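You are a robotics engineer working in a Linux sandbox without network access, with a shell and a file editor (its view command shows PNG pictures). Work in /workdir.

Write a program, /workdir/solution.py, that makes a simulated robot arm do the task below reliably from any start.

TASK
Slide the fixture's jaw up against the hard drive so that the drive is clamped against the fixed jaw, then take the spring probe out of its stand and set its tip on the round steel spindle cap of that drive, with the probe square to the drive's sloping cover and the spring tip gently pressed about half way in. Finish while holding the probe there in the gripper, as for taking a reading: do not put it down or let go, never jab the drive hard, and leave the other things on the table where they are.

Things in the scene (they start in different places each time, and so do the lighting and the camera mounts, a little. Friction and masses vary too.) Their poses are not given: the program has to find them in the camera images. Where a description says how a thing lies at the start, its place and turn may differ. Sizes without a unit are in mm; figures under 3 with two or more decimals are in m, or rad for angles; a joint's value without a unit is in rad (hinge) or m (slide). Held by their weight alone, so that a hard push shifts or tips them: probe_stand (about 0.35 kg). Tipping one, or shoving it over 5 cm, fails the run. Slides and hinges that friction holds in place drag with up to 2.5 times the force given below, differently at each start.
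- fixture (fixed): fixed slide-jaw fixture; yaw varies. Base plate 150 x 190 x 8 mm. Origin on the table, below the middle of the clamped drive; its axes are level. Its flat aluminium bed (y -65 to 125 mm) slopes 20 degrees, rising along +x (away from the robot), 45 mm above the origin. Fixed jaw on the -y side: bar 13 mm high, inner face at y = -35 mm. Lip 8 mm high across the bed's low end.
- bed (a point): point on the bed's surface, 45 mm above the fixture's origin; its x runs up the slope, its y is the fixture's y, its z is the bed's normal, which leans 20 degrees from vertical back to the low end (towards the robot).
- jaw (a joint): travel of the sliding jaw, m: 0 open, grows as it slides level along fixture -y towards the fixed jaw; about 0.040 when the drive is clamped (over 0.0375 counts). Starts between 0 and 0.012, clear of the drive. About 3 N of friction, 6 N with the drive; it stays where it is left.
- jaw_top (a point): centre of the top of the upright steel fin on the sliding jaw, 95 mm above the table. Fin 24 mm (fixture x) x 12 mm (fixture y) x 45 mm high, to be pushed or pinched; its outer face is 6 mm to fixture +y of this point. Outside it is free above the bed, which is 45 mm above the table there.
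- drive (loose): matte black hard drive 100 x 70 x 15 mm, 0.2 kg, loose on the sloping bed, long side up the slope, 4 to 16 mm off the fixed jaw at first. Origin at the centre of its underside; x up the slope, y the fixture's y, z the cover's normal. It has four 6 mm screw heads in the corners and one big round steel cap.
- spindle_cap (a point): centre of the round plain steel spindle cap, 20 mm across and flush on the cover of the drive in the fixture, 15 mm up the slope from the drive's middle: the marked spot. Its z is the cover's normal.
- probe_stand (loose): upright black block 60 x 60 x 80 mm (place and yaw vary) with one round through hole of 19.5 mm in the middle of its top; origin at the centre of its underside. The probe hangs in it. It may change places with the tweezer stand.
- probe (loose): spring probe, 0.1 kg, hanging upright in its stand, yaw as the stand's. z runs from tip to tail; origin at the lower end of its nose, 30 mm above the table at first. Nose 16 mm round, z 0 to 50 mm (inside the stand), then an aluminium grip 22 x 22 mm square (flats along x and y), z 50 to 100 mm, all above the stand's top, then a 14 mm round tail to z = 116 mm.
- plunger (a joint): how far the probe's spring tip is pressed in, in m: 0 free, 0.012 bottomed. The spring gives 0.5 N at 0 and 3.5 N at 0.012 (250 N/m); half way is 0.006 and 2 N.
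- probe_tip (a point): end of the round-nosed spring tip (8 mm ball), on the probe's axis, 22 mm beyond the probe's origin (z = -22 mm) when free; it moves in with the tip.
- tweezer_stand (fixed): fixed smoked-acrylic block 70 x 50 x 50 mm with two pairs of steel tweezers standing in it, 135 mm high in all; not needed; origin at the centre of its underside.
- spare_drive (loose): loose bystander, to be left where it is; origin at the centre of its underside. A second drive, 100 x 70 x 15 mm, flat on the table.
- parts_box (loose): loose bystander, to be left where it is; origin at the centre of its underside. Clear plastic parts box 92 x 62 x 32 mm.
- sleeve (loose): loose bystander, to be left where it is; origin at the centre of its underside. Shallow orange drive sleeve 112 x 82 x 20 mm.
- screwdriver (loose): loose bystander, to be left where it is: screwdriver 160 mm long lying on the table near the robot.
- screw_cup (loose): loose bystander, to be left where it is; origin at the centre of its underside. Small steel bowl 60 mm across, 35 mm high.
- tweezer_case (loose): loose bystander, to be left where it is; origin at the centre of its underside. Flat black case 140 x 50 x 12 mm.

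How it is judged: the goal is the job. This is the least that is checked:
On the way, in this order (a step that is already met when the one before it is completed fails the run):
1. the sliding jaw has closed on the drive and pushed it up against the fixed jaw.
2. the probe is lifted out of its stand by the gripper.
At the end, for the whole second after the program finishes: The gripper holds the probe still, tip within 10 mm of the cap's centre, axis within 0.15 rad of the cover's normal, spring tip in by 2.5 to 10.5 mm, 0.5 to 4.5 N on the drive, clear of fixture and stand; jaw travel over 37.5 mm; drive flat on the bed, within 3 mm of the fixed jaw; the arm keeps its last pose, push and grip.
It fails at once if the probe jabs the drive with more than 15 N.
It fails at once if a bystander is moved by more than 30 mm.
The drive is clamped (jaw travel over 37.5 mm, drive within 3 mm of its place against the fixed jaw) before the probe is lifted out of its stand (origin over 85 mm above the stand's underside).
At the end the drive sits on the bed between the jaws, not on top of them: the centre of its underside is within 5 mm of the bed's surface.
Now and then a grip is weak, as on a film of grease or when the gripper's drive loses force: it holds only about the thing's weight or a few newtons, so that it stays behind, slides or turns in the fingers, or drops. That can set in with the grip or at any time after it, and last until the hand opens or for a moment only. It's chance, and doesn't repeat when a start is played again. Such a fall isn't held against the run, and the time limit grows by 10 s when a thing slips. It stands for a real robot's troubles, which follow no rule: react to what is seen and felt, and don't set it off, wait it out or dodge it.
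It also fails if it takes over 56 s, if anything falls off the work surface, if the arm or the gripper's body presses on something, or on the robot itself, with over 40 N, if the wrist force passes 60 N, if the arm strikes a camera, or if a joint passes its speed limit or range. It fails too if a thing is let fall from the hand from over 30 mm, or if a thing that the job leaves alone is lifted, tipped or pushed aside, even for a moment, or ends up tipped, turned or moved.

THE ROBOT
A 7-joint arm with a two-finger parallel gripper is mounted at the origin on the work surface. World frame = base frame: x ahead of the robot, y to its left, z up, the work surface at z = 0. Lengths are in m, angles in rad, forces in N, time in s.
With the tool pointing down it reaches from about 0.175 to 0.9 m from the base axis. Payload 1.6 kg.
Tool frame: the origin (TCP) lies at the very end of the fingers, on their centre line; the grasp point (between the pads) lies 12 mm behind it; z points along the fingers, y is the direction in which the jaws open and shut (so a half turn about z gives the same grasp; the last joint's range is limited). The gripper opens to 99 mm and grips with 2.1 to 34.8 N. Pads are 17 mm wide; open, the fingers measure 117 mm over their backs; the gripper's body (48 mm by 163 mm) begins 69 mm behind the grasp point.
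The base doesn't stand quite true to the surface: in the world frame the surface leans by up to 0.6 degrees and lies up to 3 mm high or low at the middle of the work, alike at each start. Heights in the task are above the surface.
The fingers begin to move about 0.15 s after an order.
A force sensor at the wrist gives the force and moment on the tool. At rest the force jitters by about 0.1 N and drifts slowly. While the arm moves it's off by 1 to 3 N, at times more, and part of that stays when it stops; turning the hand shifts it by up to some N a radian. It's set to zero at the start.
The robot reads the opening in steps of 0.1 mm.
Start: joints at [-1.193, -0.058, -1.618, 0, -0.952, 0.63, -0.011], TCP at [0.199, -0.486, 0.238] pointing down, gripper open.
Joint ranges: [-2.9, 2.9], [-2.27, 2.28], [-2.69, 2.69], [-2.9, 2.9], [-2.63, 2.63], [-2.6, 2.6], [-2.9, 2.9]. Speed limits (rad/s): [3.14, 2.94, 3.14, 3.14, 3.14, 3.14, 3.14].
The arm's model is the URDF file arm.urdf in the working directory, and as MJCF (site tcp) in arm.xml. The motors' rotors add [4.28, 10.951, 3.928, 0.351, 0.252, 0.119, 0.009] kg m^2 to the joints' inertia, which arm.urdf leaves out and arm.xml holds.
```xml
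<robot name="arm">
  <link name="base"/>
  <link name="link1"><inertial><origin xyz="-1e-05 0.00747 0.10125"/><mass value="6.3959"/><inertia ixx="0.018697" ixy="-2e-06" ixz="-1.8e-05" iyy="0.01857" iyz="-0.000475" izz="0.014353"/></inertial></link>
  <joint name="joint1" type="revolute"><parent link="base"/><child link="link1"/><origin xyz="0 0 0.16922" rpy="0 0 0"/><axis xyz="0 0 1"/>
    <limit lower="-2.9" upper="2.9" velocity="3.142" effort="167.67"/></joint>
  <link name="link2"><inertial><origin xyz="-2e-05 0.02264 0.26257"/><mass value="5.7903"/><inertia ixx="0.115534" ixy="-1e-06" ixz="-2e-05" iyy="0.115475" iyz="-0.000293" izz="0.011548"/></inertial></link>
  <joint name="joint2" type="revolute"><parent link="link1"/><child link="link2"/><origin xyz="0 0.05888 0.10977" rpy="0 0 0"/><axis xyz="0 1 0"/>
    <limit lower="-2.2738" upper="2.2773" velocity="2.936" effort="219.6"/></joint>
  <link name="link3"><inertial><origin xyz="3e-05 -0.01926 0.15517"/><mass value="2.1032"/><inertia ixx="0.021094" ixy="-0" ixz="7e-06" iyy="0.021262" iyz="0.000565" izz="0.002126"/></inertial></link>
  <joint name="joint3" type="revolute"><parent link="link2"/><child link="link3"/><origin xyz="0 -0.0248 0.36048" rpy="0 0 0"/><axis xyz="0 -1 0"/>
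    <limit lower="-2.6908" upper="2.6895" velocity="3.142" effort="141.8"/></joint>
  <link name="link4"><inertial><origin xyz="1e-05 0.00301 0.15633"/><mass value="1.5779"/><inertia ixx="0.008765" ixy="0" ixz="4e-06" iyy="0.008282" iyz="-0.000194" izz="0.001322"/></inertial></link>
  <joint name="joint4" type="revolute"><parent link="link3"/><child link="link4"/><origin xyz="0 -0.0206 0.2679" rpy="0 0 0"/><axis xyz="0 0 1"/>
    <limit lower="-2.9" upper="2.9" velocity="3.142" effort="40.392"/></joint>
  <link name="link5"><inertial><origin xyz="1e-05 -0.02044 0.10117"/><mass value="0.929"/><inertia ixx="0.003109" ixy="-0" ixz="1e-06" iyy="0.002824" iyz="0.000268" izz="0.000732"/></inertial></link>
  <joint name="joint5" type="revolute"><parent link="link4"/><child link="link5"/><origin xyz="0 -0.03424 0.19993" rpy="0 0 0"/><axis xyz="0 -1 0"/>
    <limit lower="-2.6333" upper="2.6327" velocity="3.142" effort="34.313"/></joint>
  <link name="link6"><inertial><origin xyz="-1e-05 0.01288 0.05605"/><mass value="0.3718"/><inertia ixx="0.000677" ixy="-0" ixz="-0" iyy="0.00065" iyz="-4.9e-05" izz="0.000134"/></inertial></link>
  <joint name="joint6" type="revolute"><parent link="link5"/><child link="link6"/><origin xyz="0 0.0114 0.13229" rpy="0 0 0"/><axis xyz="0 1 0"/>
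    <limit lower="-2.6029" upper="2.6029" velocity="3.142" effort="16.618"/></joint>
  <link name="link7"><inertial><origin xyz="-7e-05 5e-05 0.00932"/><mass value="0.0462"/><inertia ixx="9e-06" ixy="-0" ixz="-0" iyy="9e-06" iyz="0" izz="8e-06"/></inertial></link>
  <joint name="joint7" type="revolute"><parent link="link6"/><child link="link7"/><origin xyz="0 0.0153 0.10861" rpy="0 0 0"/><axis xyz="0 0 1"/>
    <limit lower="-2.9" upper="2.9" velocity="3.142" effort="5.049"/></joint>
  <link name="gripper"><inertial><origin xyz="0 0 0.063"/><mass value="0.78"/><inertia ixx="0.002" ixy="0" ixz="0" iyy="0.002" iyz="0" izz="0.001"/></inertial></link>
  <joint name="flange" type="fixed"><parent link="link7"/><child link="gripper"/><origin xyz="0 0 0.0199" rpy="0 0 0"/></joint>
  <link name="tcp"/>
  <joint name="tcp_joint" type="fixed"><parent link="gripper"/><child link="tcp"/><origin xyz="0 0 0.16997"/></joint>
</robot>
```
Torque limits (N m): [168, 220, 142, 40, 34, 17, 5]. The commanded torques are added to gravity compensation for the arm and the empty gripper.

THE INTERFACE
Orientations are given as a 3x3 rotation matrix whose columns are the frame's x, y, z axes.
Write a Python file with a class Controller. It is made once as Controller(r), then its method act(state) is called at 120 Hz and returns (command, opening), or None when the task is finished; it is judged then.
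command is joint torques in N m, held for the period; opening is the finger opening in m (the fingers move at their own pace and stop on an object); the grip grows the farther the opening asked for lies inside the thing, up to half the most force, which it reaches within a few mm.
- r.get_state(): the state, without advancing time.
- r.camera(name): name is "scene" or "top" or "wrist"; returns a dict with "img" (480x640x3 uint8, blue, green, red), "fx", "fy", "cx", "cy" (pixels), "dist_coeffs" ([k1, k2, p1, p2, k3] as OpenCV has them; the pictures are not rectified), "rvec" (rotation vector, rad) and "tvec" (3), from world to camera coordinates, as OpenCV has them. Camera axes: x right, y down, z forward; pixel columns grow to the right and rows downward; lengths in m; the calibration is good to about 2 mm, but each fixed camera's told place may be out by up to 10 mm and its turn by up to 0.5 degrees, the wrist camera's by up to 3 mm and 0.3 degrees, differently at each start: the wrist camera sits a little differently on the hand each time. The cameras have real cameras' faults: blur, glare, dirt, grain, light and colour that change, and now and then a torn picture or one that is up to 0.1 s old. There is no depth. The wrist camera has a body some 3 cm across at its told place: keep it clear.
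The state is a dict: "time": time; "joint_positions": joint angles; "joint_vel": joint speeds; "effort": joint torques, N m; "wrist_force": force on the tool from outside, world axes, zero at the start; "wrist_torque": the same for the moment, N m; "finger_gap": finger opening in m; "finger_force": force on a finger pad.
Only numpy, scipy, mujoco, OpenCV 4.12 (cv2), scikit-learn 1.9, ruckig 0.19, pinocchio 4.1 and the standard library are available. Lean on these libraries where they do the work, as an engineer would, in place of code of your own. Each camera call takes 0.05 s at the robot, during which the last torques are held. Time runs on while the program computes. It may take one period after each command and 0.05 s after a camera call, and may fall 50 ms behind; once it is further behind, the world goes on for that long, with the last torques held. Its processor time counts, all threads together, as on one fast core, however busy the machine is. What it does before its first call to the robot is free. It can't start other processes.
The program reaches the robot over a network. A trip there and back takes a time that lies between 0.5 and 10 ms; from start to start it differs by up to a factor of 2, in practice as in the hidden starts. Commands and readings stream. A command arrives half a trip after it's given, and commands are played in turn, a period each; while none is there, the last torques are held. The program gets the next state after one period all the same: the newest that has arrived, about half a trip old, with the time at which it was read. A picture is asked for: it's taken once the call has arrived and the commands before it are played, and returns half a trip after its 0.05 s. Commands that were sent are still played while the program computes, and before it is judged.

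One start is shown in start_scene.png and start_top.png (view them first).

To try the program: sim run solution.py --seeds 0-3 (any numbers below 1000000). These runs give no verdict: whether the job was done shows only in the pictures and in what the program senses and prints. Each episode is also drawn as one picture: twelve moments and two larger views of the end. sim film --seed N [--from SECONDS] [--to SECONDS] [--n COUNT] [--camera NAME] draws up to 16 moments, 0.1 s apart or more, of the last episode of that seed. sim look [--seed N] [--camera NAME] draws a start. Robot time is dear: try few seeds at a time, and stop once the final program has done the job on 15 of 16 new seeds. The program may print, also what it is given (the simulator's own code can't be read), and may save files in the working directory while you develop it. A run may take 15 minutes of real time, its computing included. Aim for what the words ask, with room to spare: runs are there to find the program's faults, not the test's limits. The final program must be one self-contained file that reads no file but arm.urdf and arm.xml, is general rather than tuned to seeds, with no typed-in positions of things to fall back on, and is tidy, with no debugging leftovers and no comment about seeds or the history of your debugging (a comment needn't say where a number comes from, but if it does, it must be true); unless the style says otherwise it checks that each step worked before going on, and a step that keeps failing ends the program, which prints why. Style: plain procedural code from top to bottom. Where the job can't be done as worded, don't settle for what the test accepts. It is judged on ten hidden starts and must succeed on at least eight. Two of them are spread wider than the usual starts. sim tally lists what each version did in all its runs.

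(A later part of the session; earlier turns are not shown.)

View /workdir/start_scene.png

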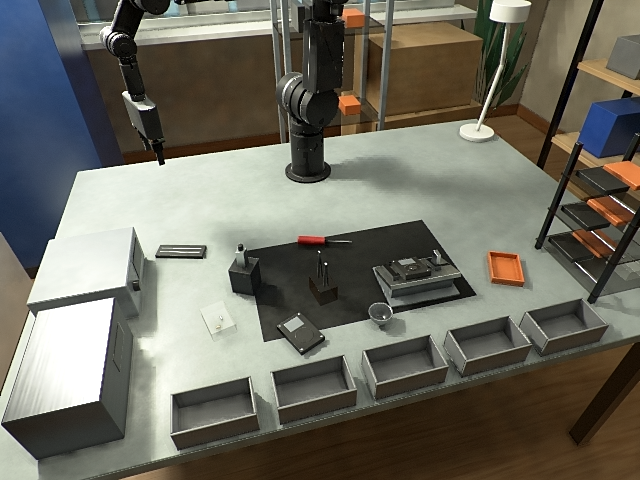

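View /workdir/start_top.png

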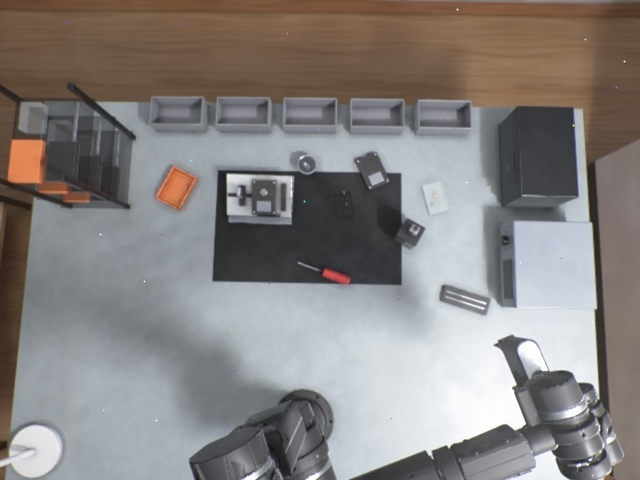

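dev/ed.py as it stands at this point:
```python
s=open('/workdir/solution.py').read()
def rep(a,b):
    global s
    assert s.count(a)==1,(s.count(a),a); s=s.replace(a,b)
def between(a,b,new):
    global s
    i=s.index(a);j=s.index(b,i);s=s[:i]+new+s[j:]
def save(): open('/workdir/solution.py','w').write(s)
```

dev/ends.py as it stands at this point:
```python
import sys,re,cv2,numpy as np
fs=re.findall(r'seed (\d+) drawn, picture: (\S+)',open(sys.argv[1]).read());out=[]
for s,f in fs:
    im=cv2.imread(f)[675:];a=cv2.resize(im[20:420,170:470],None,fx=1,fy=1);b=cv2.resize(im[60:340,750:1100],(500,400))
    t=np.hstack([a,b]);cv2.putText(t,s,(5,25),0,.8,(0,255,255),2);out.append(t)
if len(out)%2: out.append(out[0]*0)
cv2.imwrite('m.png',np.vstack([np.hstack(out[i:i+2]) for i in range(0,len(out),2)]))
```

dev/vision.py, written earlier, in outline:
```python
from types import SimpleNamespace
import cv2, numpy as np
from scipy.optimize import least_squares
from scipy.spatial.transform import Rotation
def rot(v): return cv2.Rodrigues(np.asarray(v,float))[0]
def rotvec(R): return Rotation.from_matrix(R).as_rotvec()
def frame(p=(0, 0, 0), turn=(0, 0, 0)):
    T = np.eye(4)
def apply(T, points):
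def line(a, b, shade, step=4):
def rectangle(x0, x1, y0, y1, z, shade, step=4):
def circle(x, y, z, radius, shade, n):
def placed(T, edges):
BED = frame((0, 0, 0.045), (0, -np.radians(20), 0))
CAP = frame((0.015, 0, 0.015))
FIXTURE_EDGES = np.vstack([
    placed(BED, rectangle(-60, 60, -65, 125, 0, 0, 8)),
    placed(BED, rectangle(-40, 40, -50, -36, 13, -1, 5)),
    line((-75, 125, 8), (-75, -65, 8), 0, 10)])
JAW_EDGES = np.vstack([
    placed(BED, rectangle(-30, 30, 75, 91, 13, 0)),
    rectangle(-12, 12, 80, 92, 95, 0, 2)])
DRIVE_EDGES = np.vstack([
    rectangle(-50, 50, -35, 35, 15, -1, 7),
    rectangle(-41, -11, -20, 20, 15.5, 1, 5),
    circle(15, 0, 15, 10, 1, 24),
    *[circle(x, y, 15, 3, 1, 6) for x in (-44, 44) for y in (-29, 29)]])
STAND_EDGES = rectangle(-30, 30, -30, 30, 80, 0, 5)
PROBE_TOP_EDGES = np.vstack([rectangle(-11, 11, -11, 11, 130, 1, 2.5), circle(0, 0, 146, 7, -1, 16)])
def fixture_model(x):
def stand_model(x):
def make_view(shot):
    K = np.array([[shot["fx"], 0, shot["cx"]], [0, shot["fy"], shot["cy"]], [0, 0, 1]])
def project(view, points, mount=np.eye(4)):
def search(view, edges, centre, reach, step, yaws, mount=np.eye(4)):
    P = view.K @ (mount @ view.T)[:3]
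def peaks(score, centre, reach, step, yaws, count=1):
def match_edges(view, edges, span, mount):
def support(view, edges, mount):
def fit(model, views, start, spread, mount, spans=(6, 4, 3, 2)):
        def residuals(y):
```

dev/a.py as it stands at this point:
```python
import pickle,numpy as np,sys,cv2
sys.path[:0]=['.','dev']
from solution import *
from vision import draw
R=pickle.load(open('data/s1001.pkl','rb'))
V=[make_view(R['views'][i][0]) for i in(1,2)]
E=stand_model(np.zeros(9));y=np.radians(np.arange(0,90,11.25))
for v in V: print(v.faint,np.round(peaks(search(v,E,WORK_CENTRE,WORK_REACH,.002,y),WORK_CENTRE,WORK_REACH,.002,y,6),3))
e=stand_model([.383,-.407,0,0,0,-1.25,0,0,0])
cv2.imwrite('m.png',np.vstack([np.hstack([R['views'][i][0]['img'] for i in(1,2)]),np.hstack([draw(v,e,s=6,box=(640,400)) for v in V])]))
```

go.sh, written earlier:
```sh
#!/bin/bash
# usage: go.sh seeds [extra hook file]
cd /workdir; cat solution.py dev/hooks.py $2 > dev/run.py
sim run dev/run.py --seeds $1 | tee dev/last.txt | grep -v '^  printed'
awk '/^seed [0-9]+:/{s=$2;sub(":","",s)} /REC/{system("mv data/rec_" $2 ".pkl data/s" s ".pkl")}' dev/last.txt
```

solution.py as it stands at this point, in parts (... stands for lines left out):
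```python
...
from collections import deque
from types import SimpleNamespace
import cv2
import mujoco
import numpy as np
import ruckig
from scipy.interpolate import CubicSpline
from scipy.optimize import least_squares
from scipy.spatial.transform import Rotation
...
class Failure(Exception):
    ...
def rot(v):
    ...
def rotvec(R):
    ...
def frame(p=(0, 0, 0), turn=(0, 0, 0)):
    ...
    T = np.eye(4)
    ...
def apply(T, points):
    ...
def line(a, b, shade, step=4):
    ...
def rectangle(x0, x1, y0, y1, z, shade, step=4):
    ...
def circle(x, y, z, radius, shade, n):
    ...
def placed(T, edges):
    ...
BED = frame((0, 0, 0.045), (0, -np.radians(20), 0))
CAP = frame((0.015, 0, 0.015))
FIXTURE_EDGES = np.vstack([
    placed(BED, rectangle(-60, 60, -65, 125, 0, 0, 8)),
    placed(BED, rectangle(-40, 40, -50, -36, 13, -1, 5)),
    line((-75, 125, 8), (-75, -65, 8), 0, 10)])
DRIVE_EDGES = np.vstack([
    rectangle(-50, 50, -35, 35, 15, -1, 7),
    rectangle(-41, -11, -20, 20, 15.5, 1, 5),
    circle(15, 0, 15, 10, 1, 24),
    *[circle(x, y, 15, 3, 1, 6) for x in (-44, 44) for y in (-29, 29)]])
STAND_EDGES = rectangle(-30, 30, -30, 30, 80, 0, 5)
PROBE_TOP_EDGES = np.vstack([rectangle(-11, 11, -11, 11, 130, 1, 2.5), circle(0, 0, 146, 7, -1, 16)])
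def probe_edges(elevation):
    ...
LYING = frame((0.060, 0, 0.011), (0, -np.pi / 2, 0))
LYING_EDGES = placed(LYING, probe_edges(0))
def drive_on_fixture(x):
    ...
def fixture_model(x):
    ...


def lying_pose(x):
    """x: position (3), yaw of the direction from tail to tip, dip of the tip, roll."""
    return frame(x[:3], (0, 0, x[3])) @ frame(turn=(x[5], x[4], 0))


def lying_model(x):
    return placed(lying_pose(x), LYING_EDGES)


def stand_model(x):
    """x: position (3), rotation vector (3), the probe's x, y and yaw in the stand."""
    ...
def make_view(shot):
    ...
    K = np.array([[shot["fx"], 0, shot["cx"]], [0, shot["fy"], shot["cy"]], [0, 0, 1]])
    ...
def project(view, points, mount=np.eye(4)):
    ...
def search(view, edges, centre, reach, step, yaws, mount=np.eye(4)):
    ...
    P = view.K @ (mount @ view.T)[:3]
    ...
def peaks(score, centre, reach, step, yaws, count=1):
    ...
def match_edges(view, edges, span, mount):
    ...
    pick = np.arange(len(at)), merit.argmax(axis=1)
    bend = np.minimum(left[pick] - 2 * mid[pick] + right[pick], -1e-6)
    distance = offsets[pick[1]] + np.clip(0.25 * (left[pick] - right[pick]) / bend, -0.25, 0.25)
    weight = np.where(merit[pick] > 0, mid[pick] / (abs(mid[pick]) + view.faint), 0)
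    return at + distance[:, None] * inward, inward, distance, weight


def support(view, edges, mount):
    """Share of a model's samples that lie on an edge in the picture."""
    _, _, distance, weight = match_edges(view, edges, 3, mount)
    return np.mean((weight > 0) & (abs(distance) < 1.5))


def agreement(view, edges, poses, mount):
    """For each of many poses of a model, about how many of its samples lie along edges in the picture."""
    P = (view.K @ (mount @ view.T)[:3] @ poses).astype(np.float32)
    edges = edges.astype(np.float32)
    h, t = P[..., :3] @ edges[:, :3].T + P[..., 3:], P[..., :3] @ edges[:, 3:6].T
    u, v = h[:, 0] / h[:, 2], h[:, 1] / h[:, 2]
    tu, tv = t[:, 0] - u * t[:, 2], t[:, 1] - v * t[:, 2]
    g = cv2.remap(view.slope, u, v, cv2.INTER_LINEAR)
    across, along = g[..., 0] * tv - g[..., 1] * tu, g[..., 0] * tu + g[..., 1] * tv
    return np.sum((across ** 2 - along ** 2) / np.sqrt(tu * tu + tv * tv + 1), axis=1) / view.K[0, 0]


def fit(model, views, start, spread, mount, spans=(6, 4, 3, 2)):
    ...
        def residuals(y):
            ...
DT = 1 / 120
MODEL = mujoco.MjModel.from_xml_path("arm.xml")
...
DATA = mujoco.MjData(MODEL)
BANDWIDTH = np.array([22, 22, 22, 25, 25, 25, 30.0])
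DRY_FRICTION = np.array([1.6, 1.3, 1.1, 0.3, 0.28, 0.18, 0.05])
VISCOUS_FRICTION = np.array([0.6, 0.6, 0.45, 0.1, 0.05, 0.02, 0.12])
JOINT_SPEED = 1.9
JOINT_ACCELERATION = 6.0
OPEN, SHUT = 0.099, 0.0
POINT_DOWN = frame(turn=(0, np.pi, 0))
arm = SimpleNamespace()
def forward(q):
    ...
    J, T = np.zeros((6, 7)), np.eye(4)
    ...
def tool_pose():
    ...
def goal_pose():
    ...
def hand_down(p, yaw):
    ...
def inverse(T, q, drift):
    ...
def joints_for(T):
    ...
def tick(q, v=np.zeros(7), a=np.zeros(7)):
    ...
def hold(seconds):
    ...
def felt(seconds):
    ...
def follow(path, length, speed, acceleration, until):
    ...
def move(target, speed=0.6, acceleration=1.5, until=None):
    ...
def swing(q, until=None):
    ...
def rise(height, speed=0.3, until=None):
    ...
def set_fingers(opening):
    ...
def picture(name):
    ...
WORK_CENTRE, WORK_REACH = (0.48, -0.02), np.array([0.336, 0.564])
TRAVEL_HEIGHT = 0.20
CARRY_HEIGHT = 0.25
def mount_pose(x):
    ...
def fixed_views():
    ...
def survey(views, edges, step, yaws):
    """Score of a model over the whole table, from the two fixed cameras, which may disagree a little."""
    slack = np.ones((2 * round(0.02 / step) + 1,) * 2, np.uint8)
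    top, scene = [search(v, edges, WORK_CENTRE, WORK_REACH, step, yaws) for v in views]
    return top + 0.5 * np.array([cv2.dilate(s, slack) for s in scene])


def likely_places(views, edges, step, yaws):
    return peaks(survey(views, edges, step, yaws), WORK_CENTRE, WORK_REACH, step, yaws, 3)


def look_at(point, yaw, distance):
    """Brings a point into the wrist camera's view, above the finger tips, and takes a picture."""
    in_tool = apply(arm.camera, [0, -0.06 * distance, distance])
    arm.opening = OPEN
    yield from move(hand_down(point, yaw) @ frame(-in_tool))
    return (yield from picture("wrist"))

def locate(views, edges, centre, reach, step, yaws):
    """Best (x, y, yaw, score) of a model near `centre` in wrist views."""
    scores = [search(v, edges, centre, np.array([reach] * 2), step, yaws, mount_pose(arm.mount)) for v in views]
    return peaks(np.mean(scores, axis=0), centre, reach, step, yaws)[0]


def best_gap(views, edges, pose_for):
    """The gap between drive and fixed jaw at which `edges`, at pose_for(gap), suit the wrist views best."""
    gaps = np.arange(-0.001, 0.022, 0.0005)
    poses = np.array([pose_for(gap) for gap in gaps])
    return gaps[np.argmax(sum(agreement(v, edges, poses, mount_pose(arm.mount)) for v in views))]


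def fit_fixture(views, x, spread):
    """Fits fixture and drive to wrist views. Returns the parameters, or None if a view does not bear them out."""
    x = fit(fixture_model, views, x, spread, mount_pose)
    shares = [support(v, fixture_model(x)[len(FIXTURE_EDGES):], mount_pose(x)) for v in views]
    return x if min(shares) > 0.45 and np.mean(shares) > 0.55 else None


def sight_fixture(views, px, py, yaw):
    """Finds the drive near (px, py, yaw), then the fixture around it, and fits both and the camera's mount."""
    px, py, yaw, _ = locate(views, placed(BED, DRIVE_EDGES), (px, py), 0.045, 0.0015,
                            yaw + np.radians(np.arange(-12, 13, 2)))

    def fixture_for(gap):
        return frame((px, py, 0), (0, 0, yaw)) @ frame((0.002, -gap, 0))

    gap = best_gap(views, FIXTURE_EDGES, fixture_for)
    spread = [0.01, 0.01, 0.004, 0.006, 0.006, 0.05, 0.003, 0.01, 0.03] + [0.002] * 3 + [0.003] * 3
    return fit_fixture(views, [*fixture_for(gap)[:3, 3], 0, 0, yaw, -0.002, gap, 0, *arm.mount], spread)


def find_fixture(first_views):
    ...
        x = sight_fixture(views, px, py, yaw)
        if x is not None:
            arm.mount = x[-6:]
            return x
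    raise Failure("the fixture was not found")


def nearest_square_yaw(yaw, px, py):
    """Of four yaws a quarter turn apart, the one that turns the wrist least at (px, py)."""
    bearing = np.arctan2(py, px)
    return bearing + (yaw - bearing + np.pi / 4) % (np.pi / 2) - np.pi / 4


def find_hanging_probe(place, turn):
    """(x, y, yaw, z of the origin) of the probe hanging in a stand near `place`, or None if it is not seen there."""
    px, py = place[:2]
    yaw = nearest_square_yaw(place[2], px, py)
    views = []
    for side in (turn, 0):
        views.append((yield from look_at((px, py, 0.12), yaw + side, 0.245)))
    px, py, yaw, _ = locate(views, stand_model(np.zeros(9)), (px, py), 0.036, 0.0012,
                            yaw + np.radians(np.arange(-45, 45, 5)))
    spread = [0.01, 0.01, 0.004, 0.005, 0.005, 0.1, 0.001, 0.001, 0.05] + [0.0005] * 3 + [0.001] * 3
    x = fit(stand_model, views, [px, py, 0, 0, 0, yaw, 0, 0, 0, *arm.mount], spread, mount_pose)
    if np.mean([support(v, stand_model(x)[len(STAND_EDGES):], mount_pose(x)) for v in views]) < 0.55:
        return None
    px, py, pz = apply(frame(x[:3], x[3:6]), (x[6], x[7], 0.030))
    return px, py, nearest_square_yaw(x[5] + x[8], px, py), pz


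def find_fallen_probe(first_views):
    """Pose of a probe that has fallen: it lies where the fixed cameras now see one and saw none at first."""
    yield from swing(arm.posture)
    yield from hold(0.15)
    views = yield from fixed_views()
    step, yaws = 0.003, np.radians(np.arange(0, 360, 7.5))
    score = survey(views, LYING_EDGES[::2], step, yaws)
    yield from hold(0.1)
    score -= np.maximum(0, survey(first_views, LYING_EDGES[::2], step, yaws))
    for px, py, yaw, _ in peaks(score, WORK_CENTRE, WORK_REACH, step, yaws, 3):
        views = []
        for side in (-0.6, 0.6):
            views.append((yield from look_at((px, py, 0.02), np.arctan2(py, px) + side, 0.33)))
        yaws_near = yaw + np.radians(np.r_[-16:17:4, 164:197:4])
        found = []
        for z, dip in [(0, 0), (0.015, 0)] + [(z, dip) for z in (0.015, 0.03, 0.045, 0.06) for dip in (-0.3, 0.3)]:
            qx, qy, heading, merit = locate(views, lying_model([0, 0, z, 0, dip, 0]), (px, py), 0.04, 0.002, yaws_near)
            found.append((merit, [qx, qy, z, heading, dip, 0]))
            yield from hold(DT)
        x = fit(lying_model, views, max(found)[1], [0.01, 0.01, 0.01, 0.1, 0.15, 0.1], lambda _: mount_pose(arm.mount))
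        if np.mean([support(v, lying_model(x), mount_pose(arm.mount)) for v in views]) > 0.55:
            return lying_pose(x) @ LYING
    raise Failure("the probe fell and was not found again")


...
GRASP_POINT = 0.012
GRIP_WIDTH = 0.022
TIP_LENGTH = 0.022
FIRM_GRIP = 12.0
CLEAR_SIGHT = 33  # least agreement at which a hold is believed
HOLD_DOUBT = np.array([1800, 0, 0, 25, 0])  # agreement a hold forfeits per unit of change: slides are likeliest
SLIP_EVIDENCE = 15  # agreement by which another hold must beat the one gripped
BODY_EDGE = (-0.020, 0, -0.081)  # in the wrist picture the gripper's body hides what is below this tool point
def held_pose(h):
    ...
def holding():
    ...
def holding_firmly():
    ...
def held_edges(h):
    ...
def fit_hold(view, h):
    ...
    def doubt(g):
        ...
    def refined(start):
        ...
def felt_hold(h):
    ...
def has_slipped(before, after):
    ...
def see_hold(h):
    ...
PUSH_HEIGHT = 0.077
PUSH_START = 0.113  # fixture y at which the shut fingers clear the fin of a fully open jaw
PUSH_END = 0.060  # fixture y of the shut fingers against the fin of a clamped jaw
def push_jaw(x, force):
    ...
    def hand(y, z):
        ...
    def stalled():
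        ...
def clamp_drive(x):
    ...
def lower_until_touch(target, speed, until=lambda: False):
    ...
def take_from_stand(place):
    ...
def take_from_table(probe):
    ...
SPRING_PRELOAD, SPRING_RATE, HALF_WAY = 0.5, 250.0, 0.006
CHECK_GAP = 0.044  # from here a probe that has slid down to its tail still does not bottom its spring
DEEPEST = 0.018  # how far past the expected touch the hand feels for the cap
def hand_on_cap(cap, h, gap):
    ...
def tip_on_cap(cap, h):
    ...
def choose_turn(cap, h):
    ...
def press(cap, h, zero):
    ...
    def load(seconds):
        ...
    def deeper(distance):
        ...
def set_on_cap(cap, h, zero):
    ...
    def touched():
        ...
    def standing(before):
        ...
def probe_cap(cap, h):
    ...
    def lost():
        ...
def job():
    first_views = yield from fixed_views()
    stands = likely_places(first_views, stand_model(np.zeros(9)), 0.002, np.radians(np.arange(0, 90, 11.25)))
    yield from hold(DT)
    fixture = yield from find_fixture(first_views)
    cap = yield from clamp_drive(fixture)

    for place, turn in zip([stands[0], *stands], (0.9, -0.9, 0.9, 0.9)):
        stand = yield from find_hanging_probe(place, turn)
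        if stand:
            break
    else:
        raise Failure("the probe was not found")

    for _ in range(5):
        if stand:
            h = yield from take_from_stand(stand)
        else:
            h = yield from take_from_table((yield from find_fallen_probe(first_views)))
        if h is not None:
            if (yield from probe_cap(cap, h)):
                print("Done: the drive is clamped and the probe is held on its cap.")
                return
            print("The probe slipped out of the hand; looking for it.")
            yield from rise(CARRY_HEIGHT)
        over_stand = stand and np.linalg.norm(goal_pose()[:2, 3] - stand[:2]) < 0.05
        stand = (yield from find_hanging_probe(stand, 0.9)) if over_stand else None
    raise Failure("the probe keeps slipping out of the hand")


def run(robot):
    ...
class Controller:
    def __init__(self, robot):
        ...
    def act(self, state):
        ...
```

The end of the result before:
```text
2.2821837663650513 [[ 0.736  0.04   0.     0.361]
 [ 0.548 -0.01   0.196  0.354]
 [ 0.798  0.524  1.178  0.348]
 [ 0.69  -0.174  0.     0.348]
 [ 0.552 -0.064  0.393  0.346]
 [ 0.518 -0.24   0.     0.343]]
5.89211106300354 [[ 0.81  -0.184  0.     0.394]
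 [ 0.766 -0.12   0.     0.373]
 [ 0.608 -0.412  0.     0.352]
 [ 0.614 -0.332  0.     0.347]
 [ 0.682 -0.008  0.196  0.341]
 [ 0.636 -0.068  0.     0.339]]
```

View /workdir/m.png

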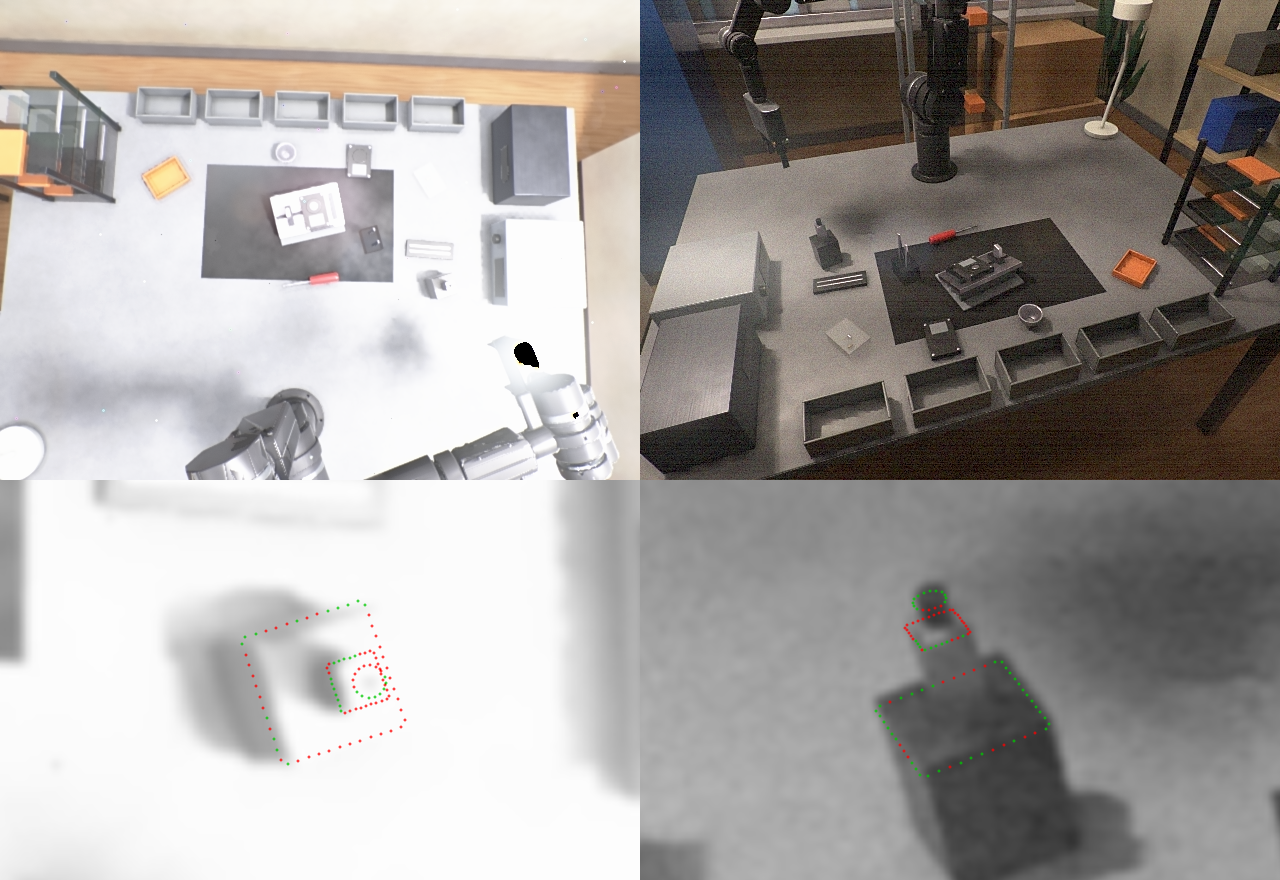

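```bash
cd /workdir; cat > dev/e.py <<'E'
from ed import *
rep('''def likely_places(views, edges, step, yaws):
    return peaks(survey(views, edges, step, yaws), WORK_CENTRE, WORK_REACH, step, yaws, 3)


''','')
rep('''def best_gap(''','''def sweep(edges, step, yaws):
    """The two likeliest places of a model, from wrist views on an arc high over the table."""
    reach, found = np.array([0.24, 0.24]), []
    for bearing in (0.4, 0, -0.4, -0.8):
        centre = 0.6 * np.cos(bearing), 0.6 * np.sin(bearing)
        view = yield from look_at((*centre, 0.1), bearing, 0.47)
        found += peaks(search(view, edges, centre, reach, step, yaws), centre, reach, step, yaws)
    return sorted(found, key=lambda place: -place[3])[:2]


def find(name, first_views, edges, step, yaws, inspect):
    """Inspects the likely places of a thing from close by, and returns what `inspect` measures at the right one."""
    places = peaks(survey(first_views, edges, step, yaws), WORK_CENTRE, WORK_REACH, step, yaws, 3)
    yield from hold(DT)
    measured = yield from inspect(places[0], 0.8)
    if measured is not None:
        return measured
    print(f"The {name} was not confirmed where the fixed cameras put it; searching with the wrist camera.")
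    places = (yield from sweep(edges, step, yaws)) + places[1:]
    for place, turn in zip(places, (-0.5, 0.8, 0.8, 0.8)):
        measured = yield from inspect(place, turn)
        if measured is not None:
            return measured
    raise Failure(f"the {name} was not found")


def best_gap(''')
between('def sight_fixture','def nearest_square_yaw','''def inspect_fixture(place, turn):
    """Fixture parameters from two wrist views of `place`, or None if it is not seen there.

    Turning the hand between the views also calibrates the camera's mount."""
    px, py, yaw = place[:3]
    middle = apply(frame((px, py, 0), (0, 0, yaw)), (0, 0.02, 0.055))
    views = []
    for side in (-turn, turn):
        views.append((yield from look_at(middle, yaw + 0.9 * side, 0.305)))
    px, py, yaw, _ = locate(views, placed(BED, DRIVE_EDGES), (px, py), 0.045, 0.0015,
                            yaw + np.radians(np.arange(-12, 13, 2)))

    def fixture_for(gap):
        return frame((px, py, 0), (0, 0, yaw)) @ frame((0.002, -gap, 0))

    gap = best_gap(views, FIXTURE_EDGES, fixture_for)
    spread = [0.01, 0.01, 0.004, 0.006, 0.006, 0.05, 0.003, 0.01, 0.03] + [0.002] * 3 + [0.003] * 3
    x = fit_fixture(views, [*fixture_for(gap)[:3, 3], 0, 0, yaw, -0.002, gap, 0, *arm.mount], spread)
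    if x is not None:
        arm.mount = x[-6:]
    return x


''')
rep("def find_hanging_probe(","def inspect_stand(")
rep("(yield from find_hanging_probe(stand, 0.9))","(yield from inspect_stand(stand, 0.8))")
between("    stands = likely_places","    for _ in range(5):\n        if stand","""    fixture = yield from find("fixture", first_views, fixture_model([0, 0, 0, 0, 0, 0, 0, 0.01, 0])[::2], 0.004,
                              np.radians(np.arange(-56, 57, 8)), inspect_fixture)
    cap = yield from clamp_drive(fixture)
    stand = yield from find("probe", first_views, stand_model(np.zeros(9)), 0.002,
                            np.radians(np.arange(0, 90, 11.25)), inspect_stand)
""")
save()
E
python3 dev/e.py; awk 'length>120' solution.py
cat > dev/x.py <<'E'

_insp,_sweep,N=inspect_fixture,sweep,[0]
def inspect_fixture(place,turn):
    N[0]+=1
    return (yield from _insp((.72,-.15,0) if N[0]==1 else place,turn))
def sweep(*a):
    p=yield from _sweep(*a);print('sweep',np.round(p,3).tolist());return p
E
dev/go.sh 1001 dev/x.py
```

```text
seed 1001: ran (37.5 s, 0.77 s of it while the program computed)
  peaks (forces smoothed over 0.04 s; joint_speed as a share of its limit): {'wrist_N': 20.86, 'joint_speed': 0.61}
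    3.6 fixture_model [757.2 -180.4 -2.5 -0.2 -0.3 0.5 -0.9 5.6 3.6 0.9 0.5 0.8 -0.4 0.7 0.0] [0.19, 0.13]
    The fixture was not confirmed where the fixed cameras put it; searching with the wrist camera.
    sweep [[0.589, -0.054, 0.279, 0.727], [0.592, -0.052, 0.279, 0.683]]
    11.2 fixture_model [595.6 -53.8 -1.3 -1.4 3.0 256.7 -2.4 11.2 -3.5 1.0 1.5 0.8 -1.8 1.1 0.1] [0.76, 0.83]
    push 0.05976384664830536
    17.0 fixture_model [595.6 -53.7 -1.3 -1.5 3.2 256.6 -2.7 -0.6 -6.1 1.0 1.5 0.8 -1.8 1.1 0.1] [0.79]
    19.3 stand_model [519.2 -259.8 -0.4 0.0 0.0 -74.0 -0.0 -0.0 6.8 1.0 1.5 0.8 -1.8 1.1 0.1] [0.19, 0.07]
    The probe was not confirmed where the fixed cameras put it; searching with the wrist camera.
    sweep [[0.381, -0.41, 0.393, 0.649], [0.38, -0.406, 0.393, 0.614]]
    26.4 stand_model [383.4 -407.3 -1.3 0.0 0.1 -1250.9 0.1 0.1 2.1 1.0 1.5 0.8 -1.8 1.1 0.1] [0.93, 0.92]
    29.0 hold [-0.5 -0.3 67.1 -6.1  3.2] [58, 55, 46, 55, 54, 59, 58] gap 21.9 ff 17.4
    32.3 hold [-0.3 -0.2 67.3 -4.7  4.1] [63, 38, 52, 48, 52, 64, 63] gap 21.9 ff 17.4
    33.8 hold [-0.4 -0.2 67.3 -5.6  3.8] [65, 52, 43, 55, 61, 66, 64] gap 21.9 ff 17.4
    35.9 hold [-0.4 -0.3 67.1 -9.6  3.8] [63, 48, 47, 53, 55, 63, 62] gap 21.9 ff 17.4
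    Probe: 1.9 N, spring in 5.8 mm by feel and 5.6 mm by sight, tip 0.6 mm off centre, 0.00 rad off square.
    Done: the drive is clamped and the probe is held on its cap.
    REC 5930fb72
seed 1001 drawn, picture: /workdir/pics/film_58_1001.png
1 run
```

```bash
cd /workdir; sim run solution.py --seeds 2000-2007 | tee dev/f2.txt | grep -v -e printed -e drawn | sed 's/(forces smoothed.*limit)//'; python3 dev/ends.py dev/f2.txt
```

View /workdir/m.png

```text
seed 2000: ran (24.44 s, 0.96 s of it while the program computed)
  peaks : {'wrist_N': 21.18, 'joint_speed': 0.61}
    Probe: 2.1 N, spring in 6.5 mm by feel and 7.1 mm by sight, tip 0.2 mm off centre, 0.00 rad off square.
    Done: the drive is clamped and the probe is held on its cap.
seed 2001: ran (24.35 s, 0.73 s of it while the program computed)
  peaks : {'wrist_N': 21.08, 'joint_speed': 0.61}
    Probe: 2.0 N, spring in 6.0 mm by feel and 6.9 mm by sight, tip 0.3 mm off centre, 0.00 rad off square.
    Done: the drive is clamped and the probe is held on its cap.
seed 2002: ran (23.47 s, 0.73 s of it while the program computed)
  peaks : {'wrist_N': 21.35, 'joint_speed': 0.61}
    Probe: 2.2 N, spring in 6.7 mm by feel and 6.7 mm by sight, tip 0.4 mm off centre, 0.00 rad off square.
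    Done: the drive is clamped and the probe is held on its cap.
seed 2003: ran (23.61 s, 0.71 s of it while the program computed)
  peaks : {'wrist_N': 21.26, 'joint_speed': 0.61}
    Probe: 1.9 N, spring in 5.5 mm by feel and 5.3 mm by sight, tip 0.4 mm off centre, 0.01 rad off square.
    Done: the drive is clamped and the probe is held on its cap.
seed 2004: ran (23.88 s, 0.73 s of it while the program computed)
  peaks : {'wrist_N': 20.93, 'joint_speed': 0.61}
    Probe: 2.0 N, spring in 6.0 mm by feel and 3.2 mm by sight, tip 0.1 mm off centre, 0.00 rad off square.
    Done: the drive is clamped and the probe is held on its cap.
seed 2005: ran (23.32 s, 0.73 s of it while the program computed)
  peaks : {'wrist_N': 20.51, 'joint_speed': 0.61}
    Probe: 2.0 N, spring in 5.8 mm by feel and 6.7 mm by sight, tip 0.1 mm off centre, 0.00 rad off square.
    Done: the drive is clamped and the probe is held on its cap.
seed 2006: ran (24.0 s, 0.9 s of it while the program computed)
  peaks : {'wrist_N': 21.29, 'joint_speed': 0.61}
    Probe: 1.9 N, spring in 5.7 mm by feel and 6.8 mm by sight, tip 0.8 mm off centre, 0.01 rad off square.
    Done: the drive is clamped and the probe is held on its cap.
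seed 2007: ran (33.59 s, 0.82 s of it while the program computed)
  peaks : {'wrist_N': 20.52, 'joint_speed': 0.61}
    The fixture was not confirmed where the fixed cameras put it; searching with the wrist camera.
    Probe: 2.2 N, spring in 6.8 mm by feel and 6.6 mm by sight, tip 0.2 mm off centre, 0.00 rad off square.
    Done: the drive is clamped and the probe is held on its cap.
8 run
```

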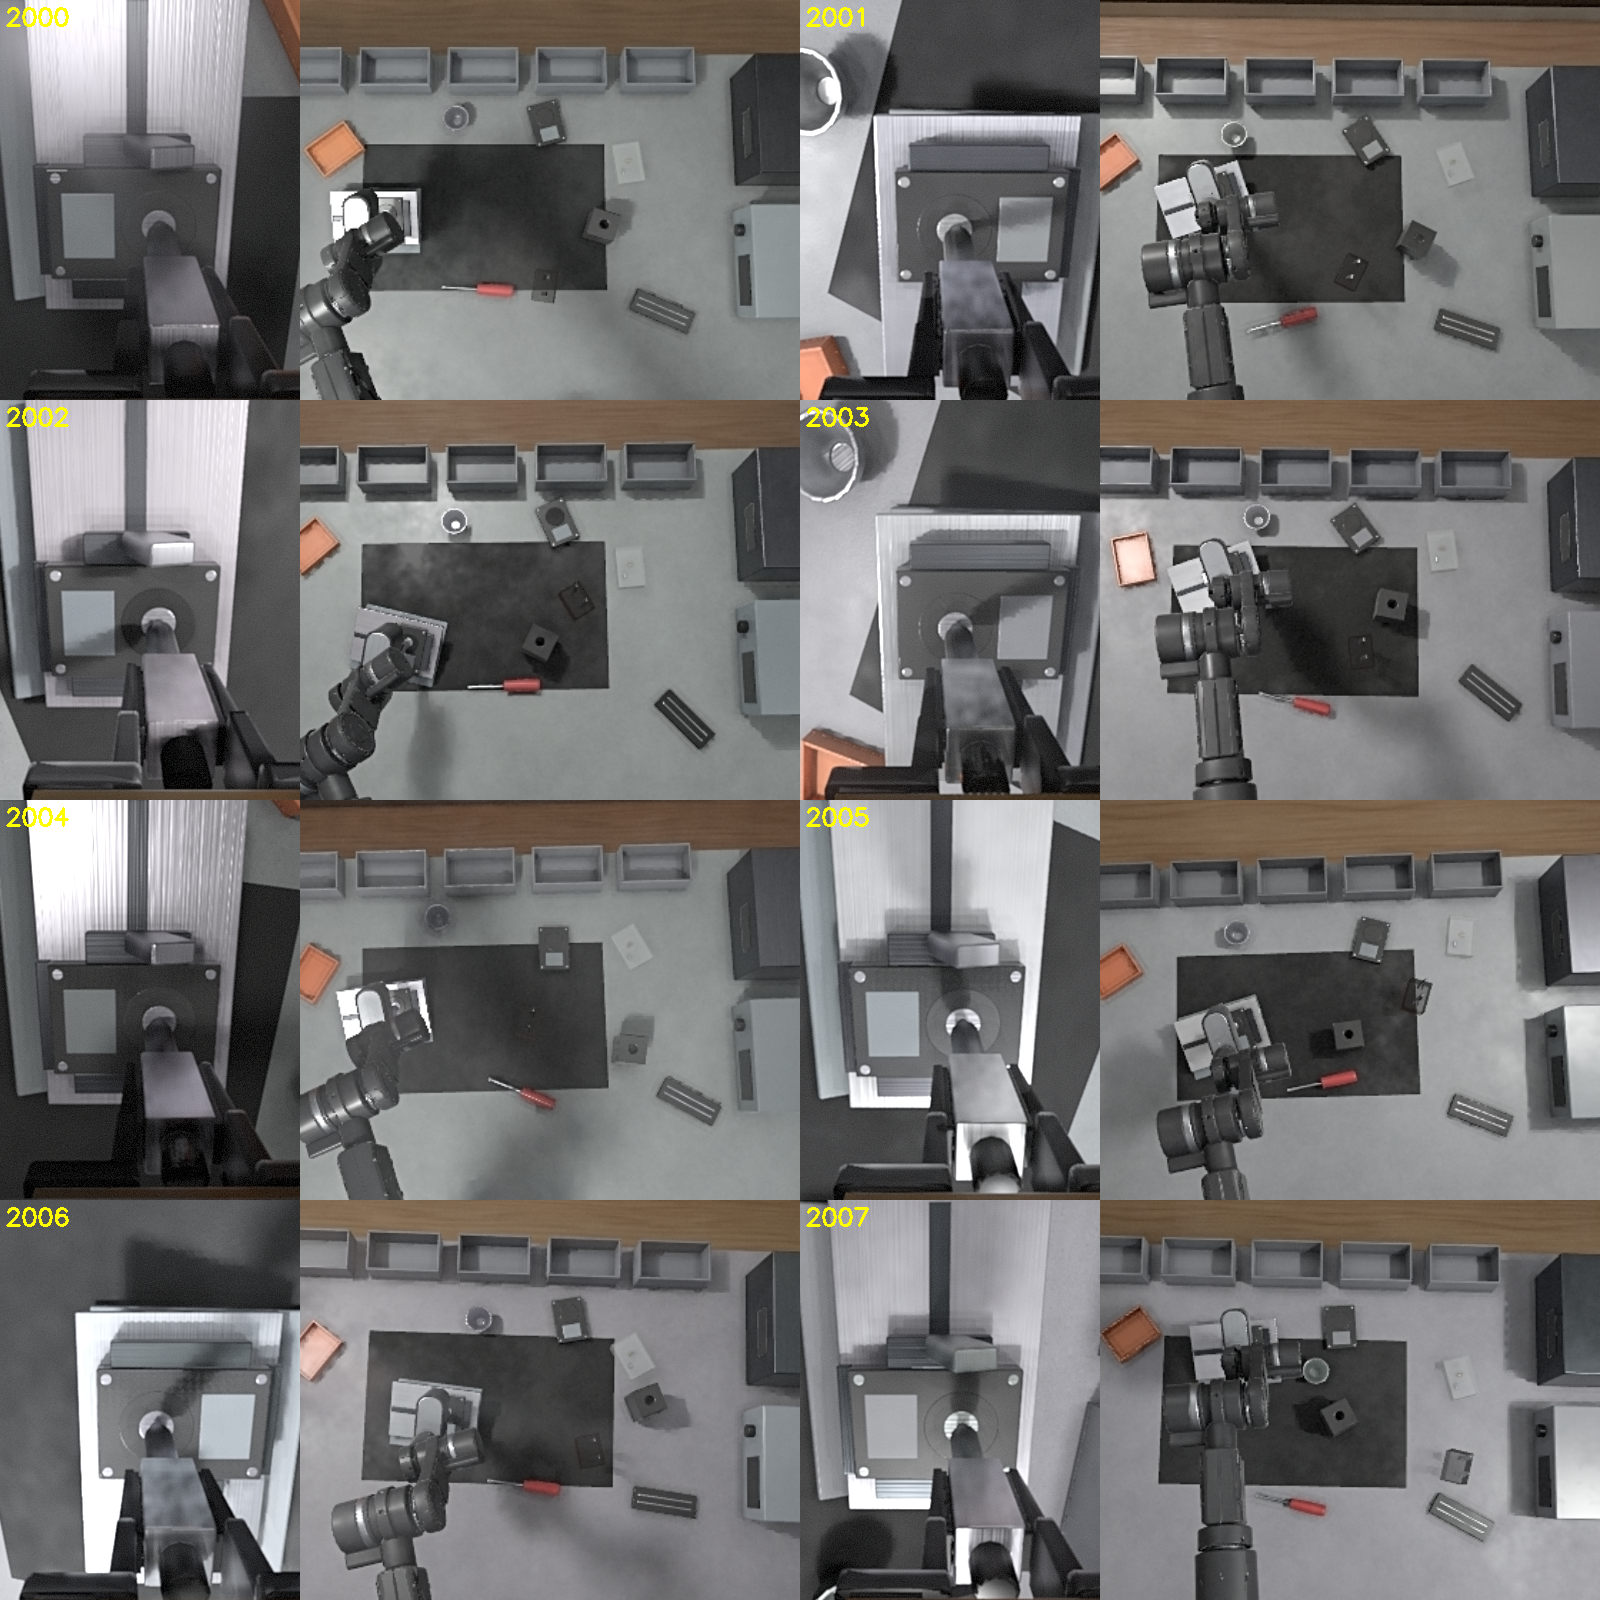

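```bash
cd /workdir; dev/go.sh 2007; cat > dev/a.py <<'E'
import pickle,numpy as np,sys,cv2
sys.path[:0]=['.','dev']
from solution import *
from vision import draw
R=pickle.load(open('data/s2007.pkl','rb'));out=[R['views'][1][0]['img']]
for f in R['fits']:
    if f[0]=='fixture_model':
        for i in f[1]:
            v=make_view(R['views'][i][0]);out.append(cv2.resize(draw(v,f[4],f[5]),(640,480),interpolation=cv2.INTER_AREA));print(i,v.faint,support(v,f[4][len(FIXTURE_EDGES):],f[5]))
while len(out)%3: out.append(out[0]*0)
cv2.imwrite('m.png',np.vstack([np.hstack(out[i:i+3]) for i in range(0,len(out),3)]))
E
python3 dev/a.py
```

View /workdir/m.png

```text
seed 2007: ran (20.69 s, 0.23 s of it while the program computed)
  peaks (forces smoothed over 0.04 s; joint_speed as a share of its limit): {'wrist_N': 20.19, 'joint_speed': 0.61}
    3.8 fixture_model [693.6 81.8 -2.0 -2.1 3.8 114.2 -2.7 11.7 -1.3 1.8 0.8 0.8 -1.2 1.3 0.0] [0.53, 0.56]
    The fixture was not confirmed where the fixed cameras put it; searching with the wrist camera.
    11.4 fixture_model [694.6 80.9 -1.1 -2.5 3.4 111.8 -2.4 12.1 -2.3 1.2 1.0 0.6 -1.4 1.1 0.1] [0.58, 0.79]
    push 0.05970388373237615
    17.2 fixture_model [694.2 81.2 -1.3 -2.6 3.5 112.0 -2.7 0.4 0.2 1.2 1.0 0.6 -1.4 1.1 0.1] [0.5]
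    18.1 fixture_model [694.1 81.0 -1.2 -2.7 3.5 111.9 -3.0 -0.7 0.5 1.2 1.0 0.6 -1.4 1.1 0.1] [0.49]
    19.4 fixture_model [694.5 81.0 -1.1 -2.6 3.6 111.8 -3.4 -0.6 -4.5 1.2 1.0 0.6 -1.4 1.1 0.1] [0.56]
    Stopped: the drive was not seen after the push.
    REC 8bef9e0a
seed 2007 drawn, picture: /workdir/pics/film_67_2007.png
1 run
3 3.435044288635254 0.5
4 3.3999264240264893 0.5403225806451613
9 3.473499059677124 0.6048387096774194
10 3.1675593852996826 0.7258064516129032
11 4.048909664154053 0.4274193548387097
12 3.6180646419525146 0.46774193548387094
13 3.5137274265289307 0.49193548387096775
```

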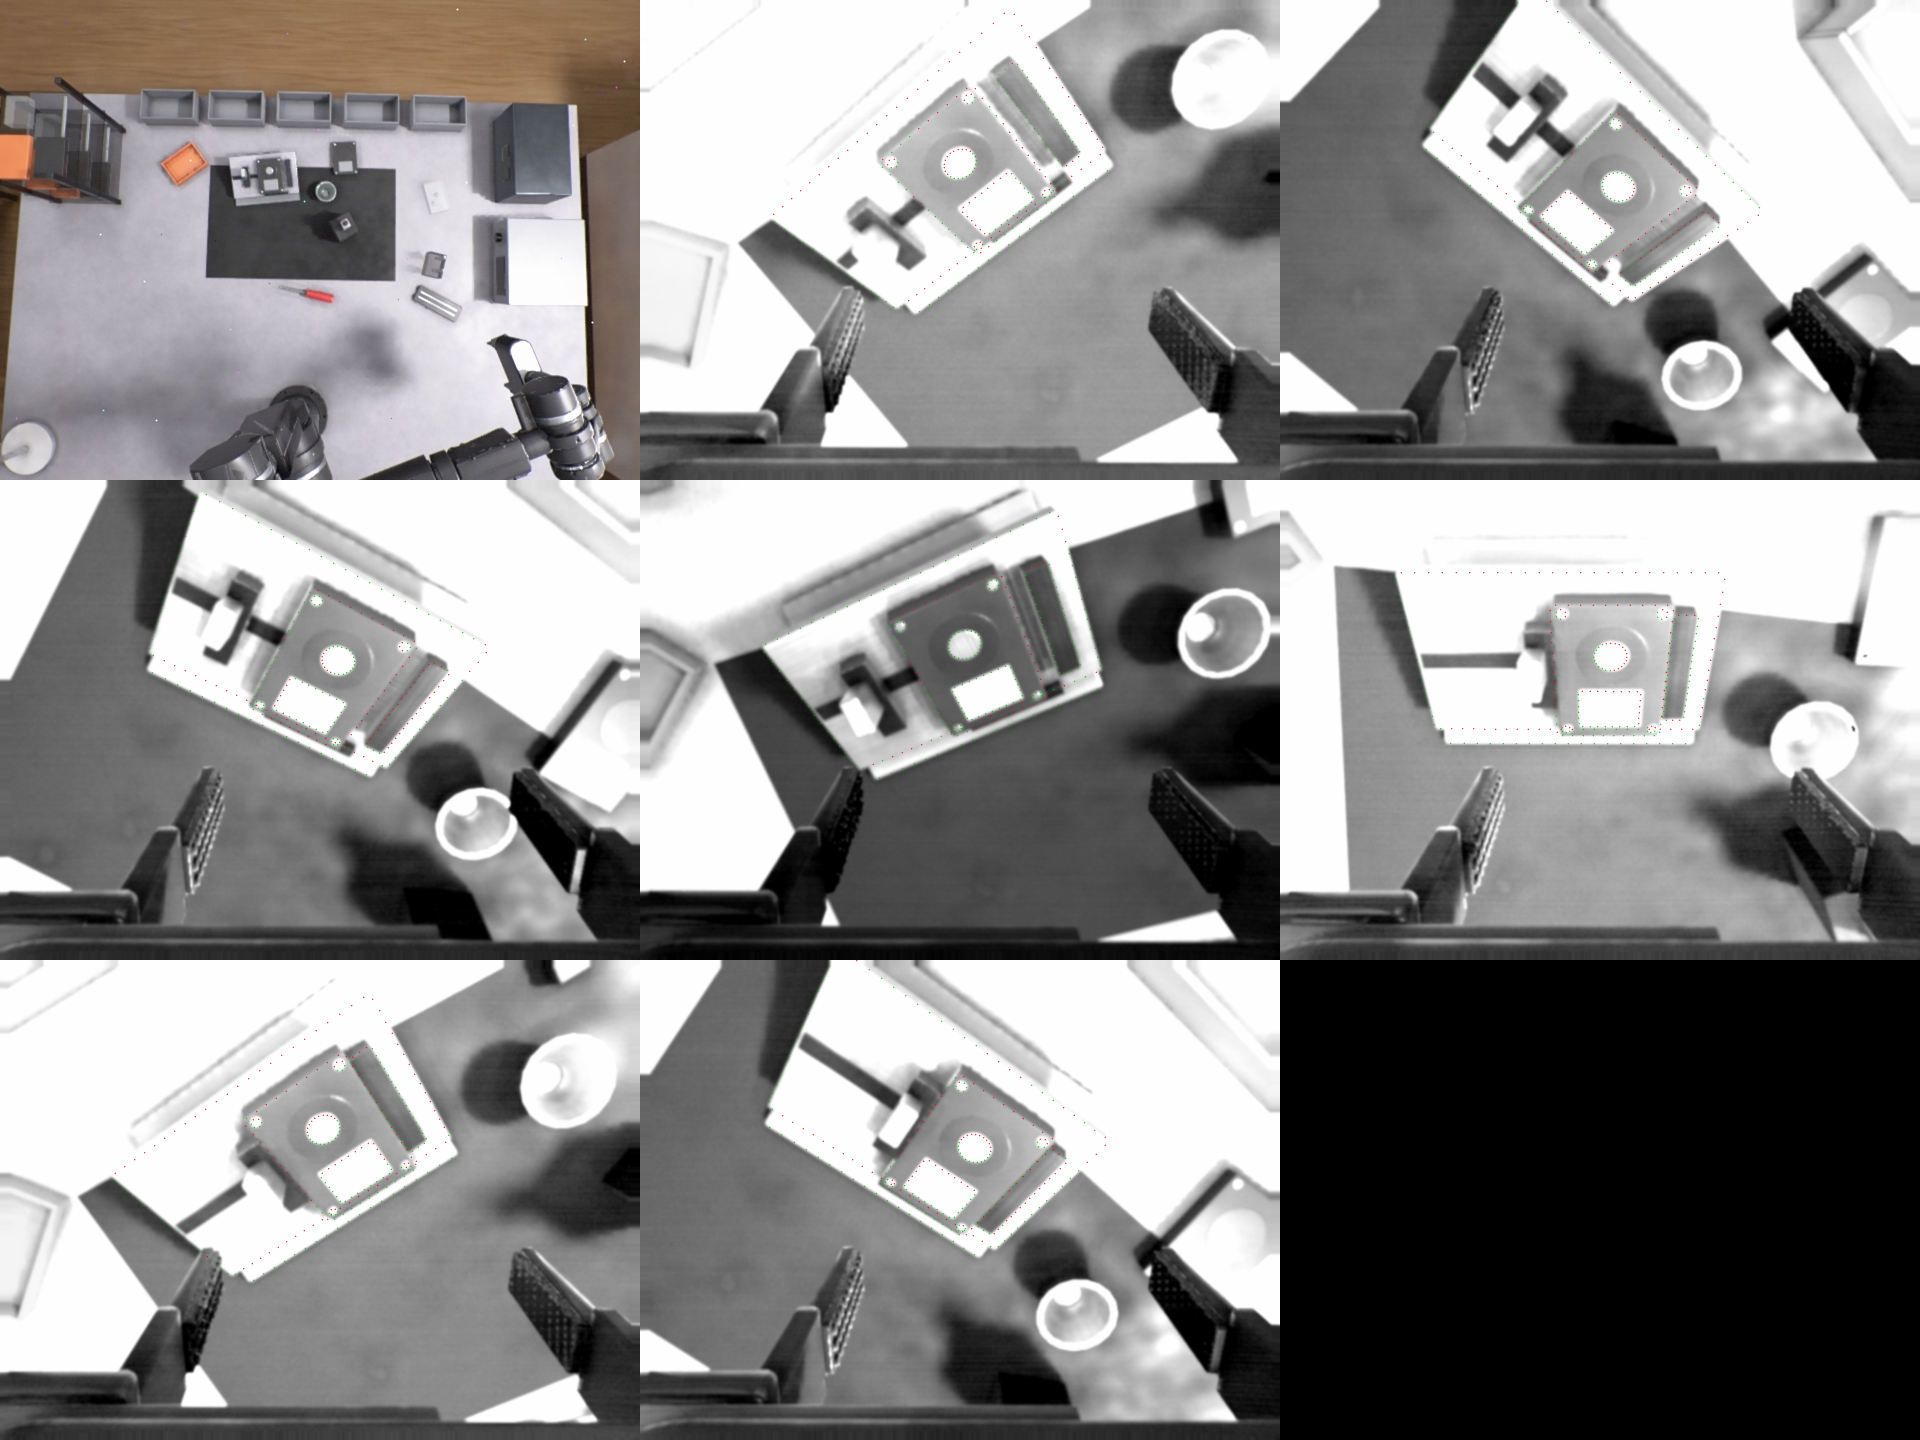

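```bash
cd /workdir; cat > dev/e.py <<'E'
from ed import *
between('def support(','def agreement(','''def support(view, edges, mount):
    """Share of a model's samples that lie on an edge in the picture. Glare may push an edge towards its dark side."""
    _, _, distance, weight = match_edges(view, edges, 5, mount)
    return np.mean((weight > 0) & (abs(distance + edges[:, 6]) < 2.2))


''')
save()
E
python3 dev/e.py; cat > dev/a.py <<'E'
import pickle,numpy as np,sys,glob
sys.path[:0]=['.','dev']
from solution import *
A={}
for fn in sorted(glob.glob('data/s*.pkl')):
    R=pickle.load(open(fn,'rb'))
    for f in R['fits']:
        if f[0]=='hold':continue
        V=[make_view(R['views'][i][0]) for i in f[1]]
        k={'fixture_model':len(FIXTURE_EDGES),'stand_model':len(STAND_EDGES),'lying_model':0}[f[0]]
        s=lambda d:np.mean([support(v,placed(frame(d),f[4][k:]),f[5]) for v in V])
        A.setdefault(f[0],[]).append((round(s((0,0,0)),2),round(max(s(d) for d in[(.005,0,0),(0,.005,0),(0,-.01,0),(0,.025,0)]),2),fn[6:-4]))
for k,v in A.items(): print(k,'lowest',[(float(a),c) for a,b,c in sorted(v)[:9]],'\n  shifted max',sorted(float(b) for a,b,c in v)[-4:])
E
python3 dev/a.py
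```

```text
fixture_model lowest [(0.29, '1001'), (0.63, '2007'), (0.66, '5'), (0.66, '8'), (0.66, '17'), (0.67, '1001'), (0.67, '18'), (0.67, '0'), (0.67, '12')] 
  shifted max [0.4, 0.42, 0.43, 0.44]
stand_model lowest [(0.12, '1001'), (0.82, '18'), (0.82, '2'), (0.83, '16'), (0.83, '1001'), (0.85, '3'), (0.87, '9'), (0.88, '11'), (0.9, '6')] 
  shifted max [0.39, 0.41, 0.41, 0.46]
lying_model lowest [(0.76, '6'), (0.77, '10'), (0.78, '11'), (0.92, '5')] 
  shifted max [0.27, 0.32, 0.36, 0.7]
```

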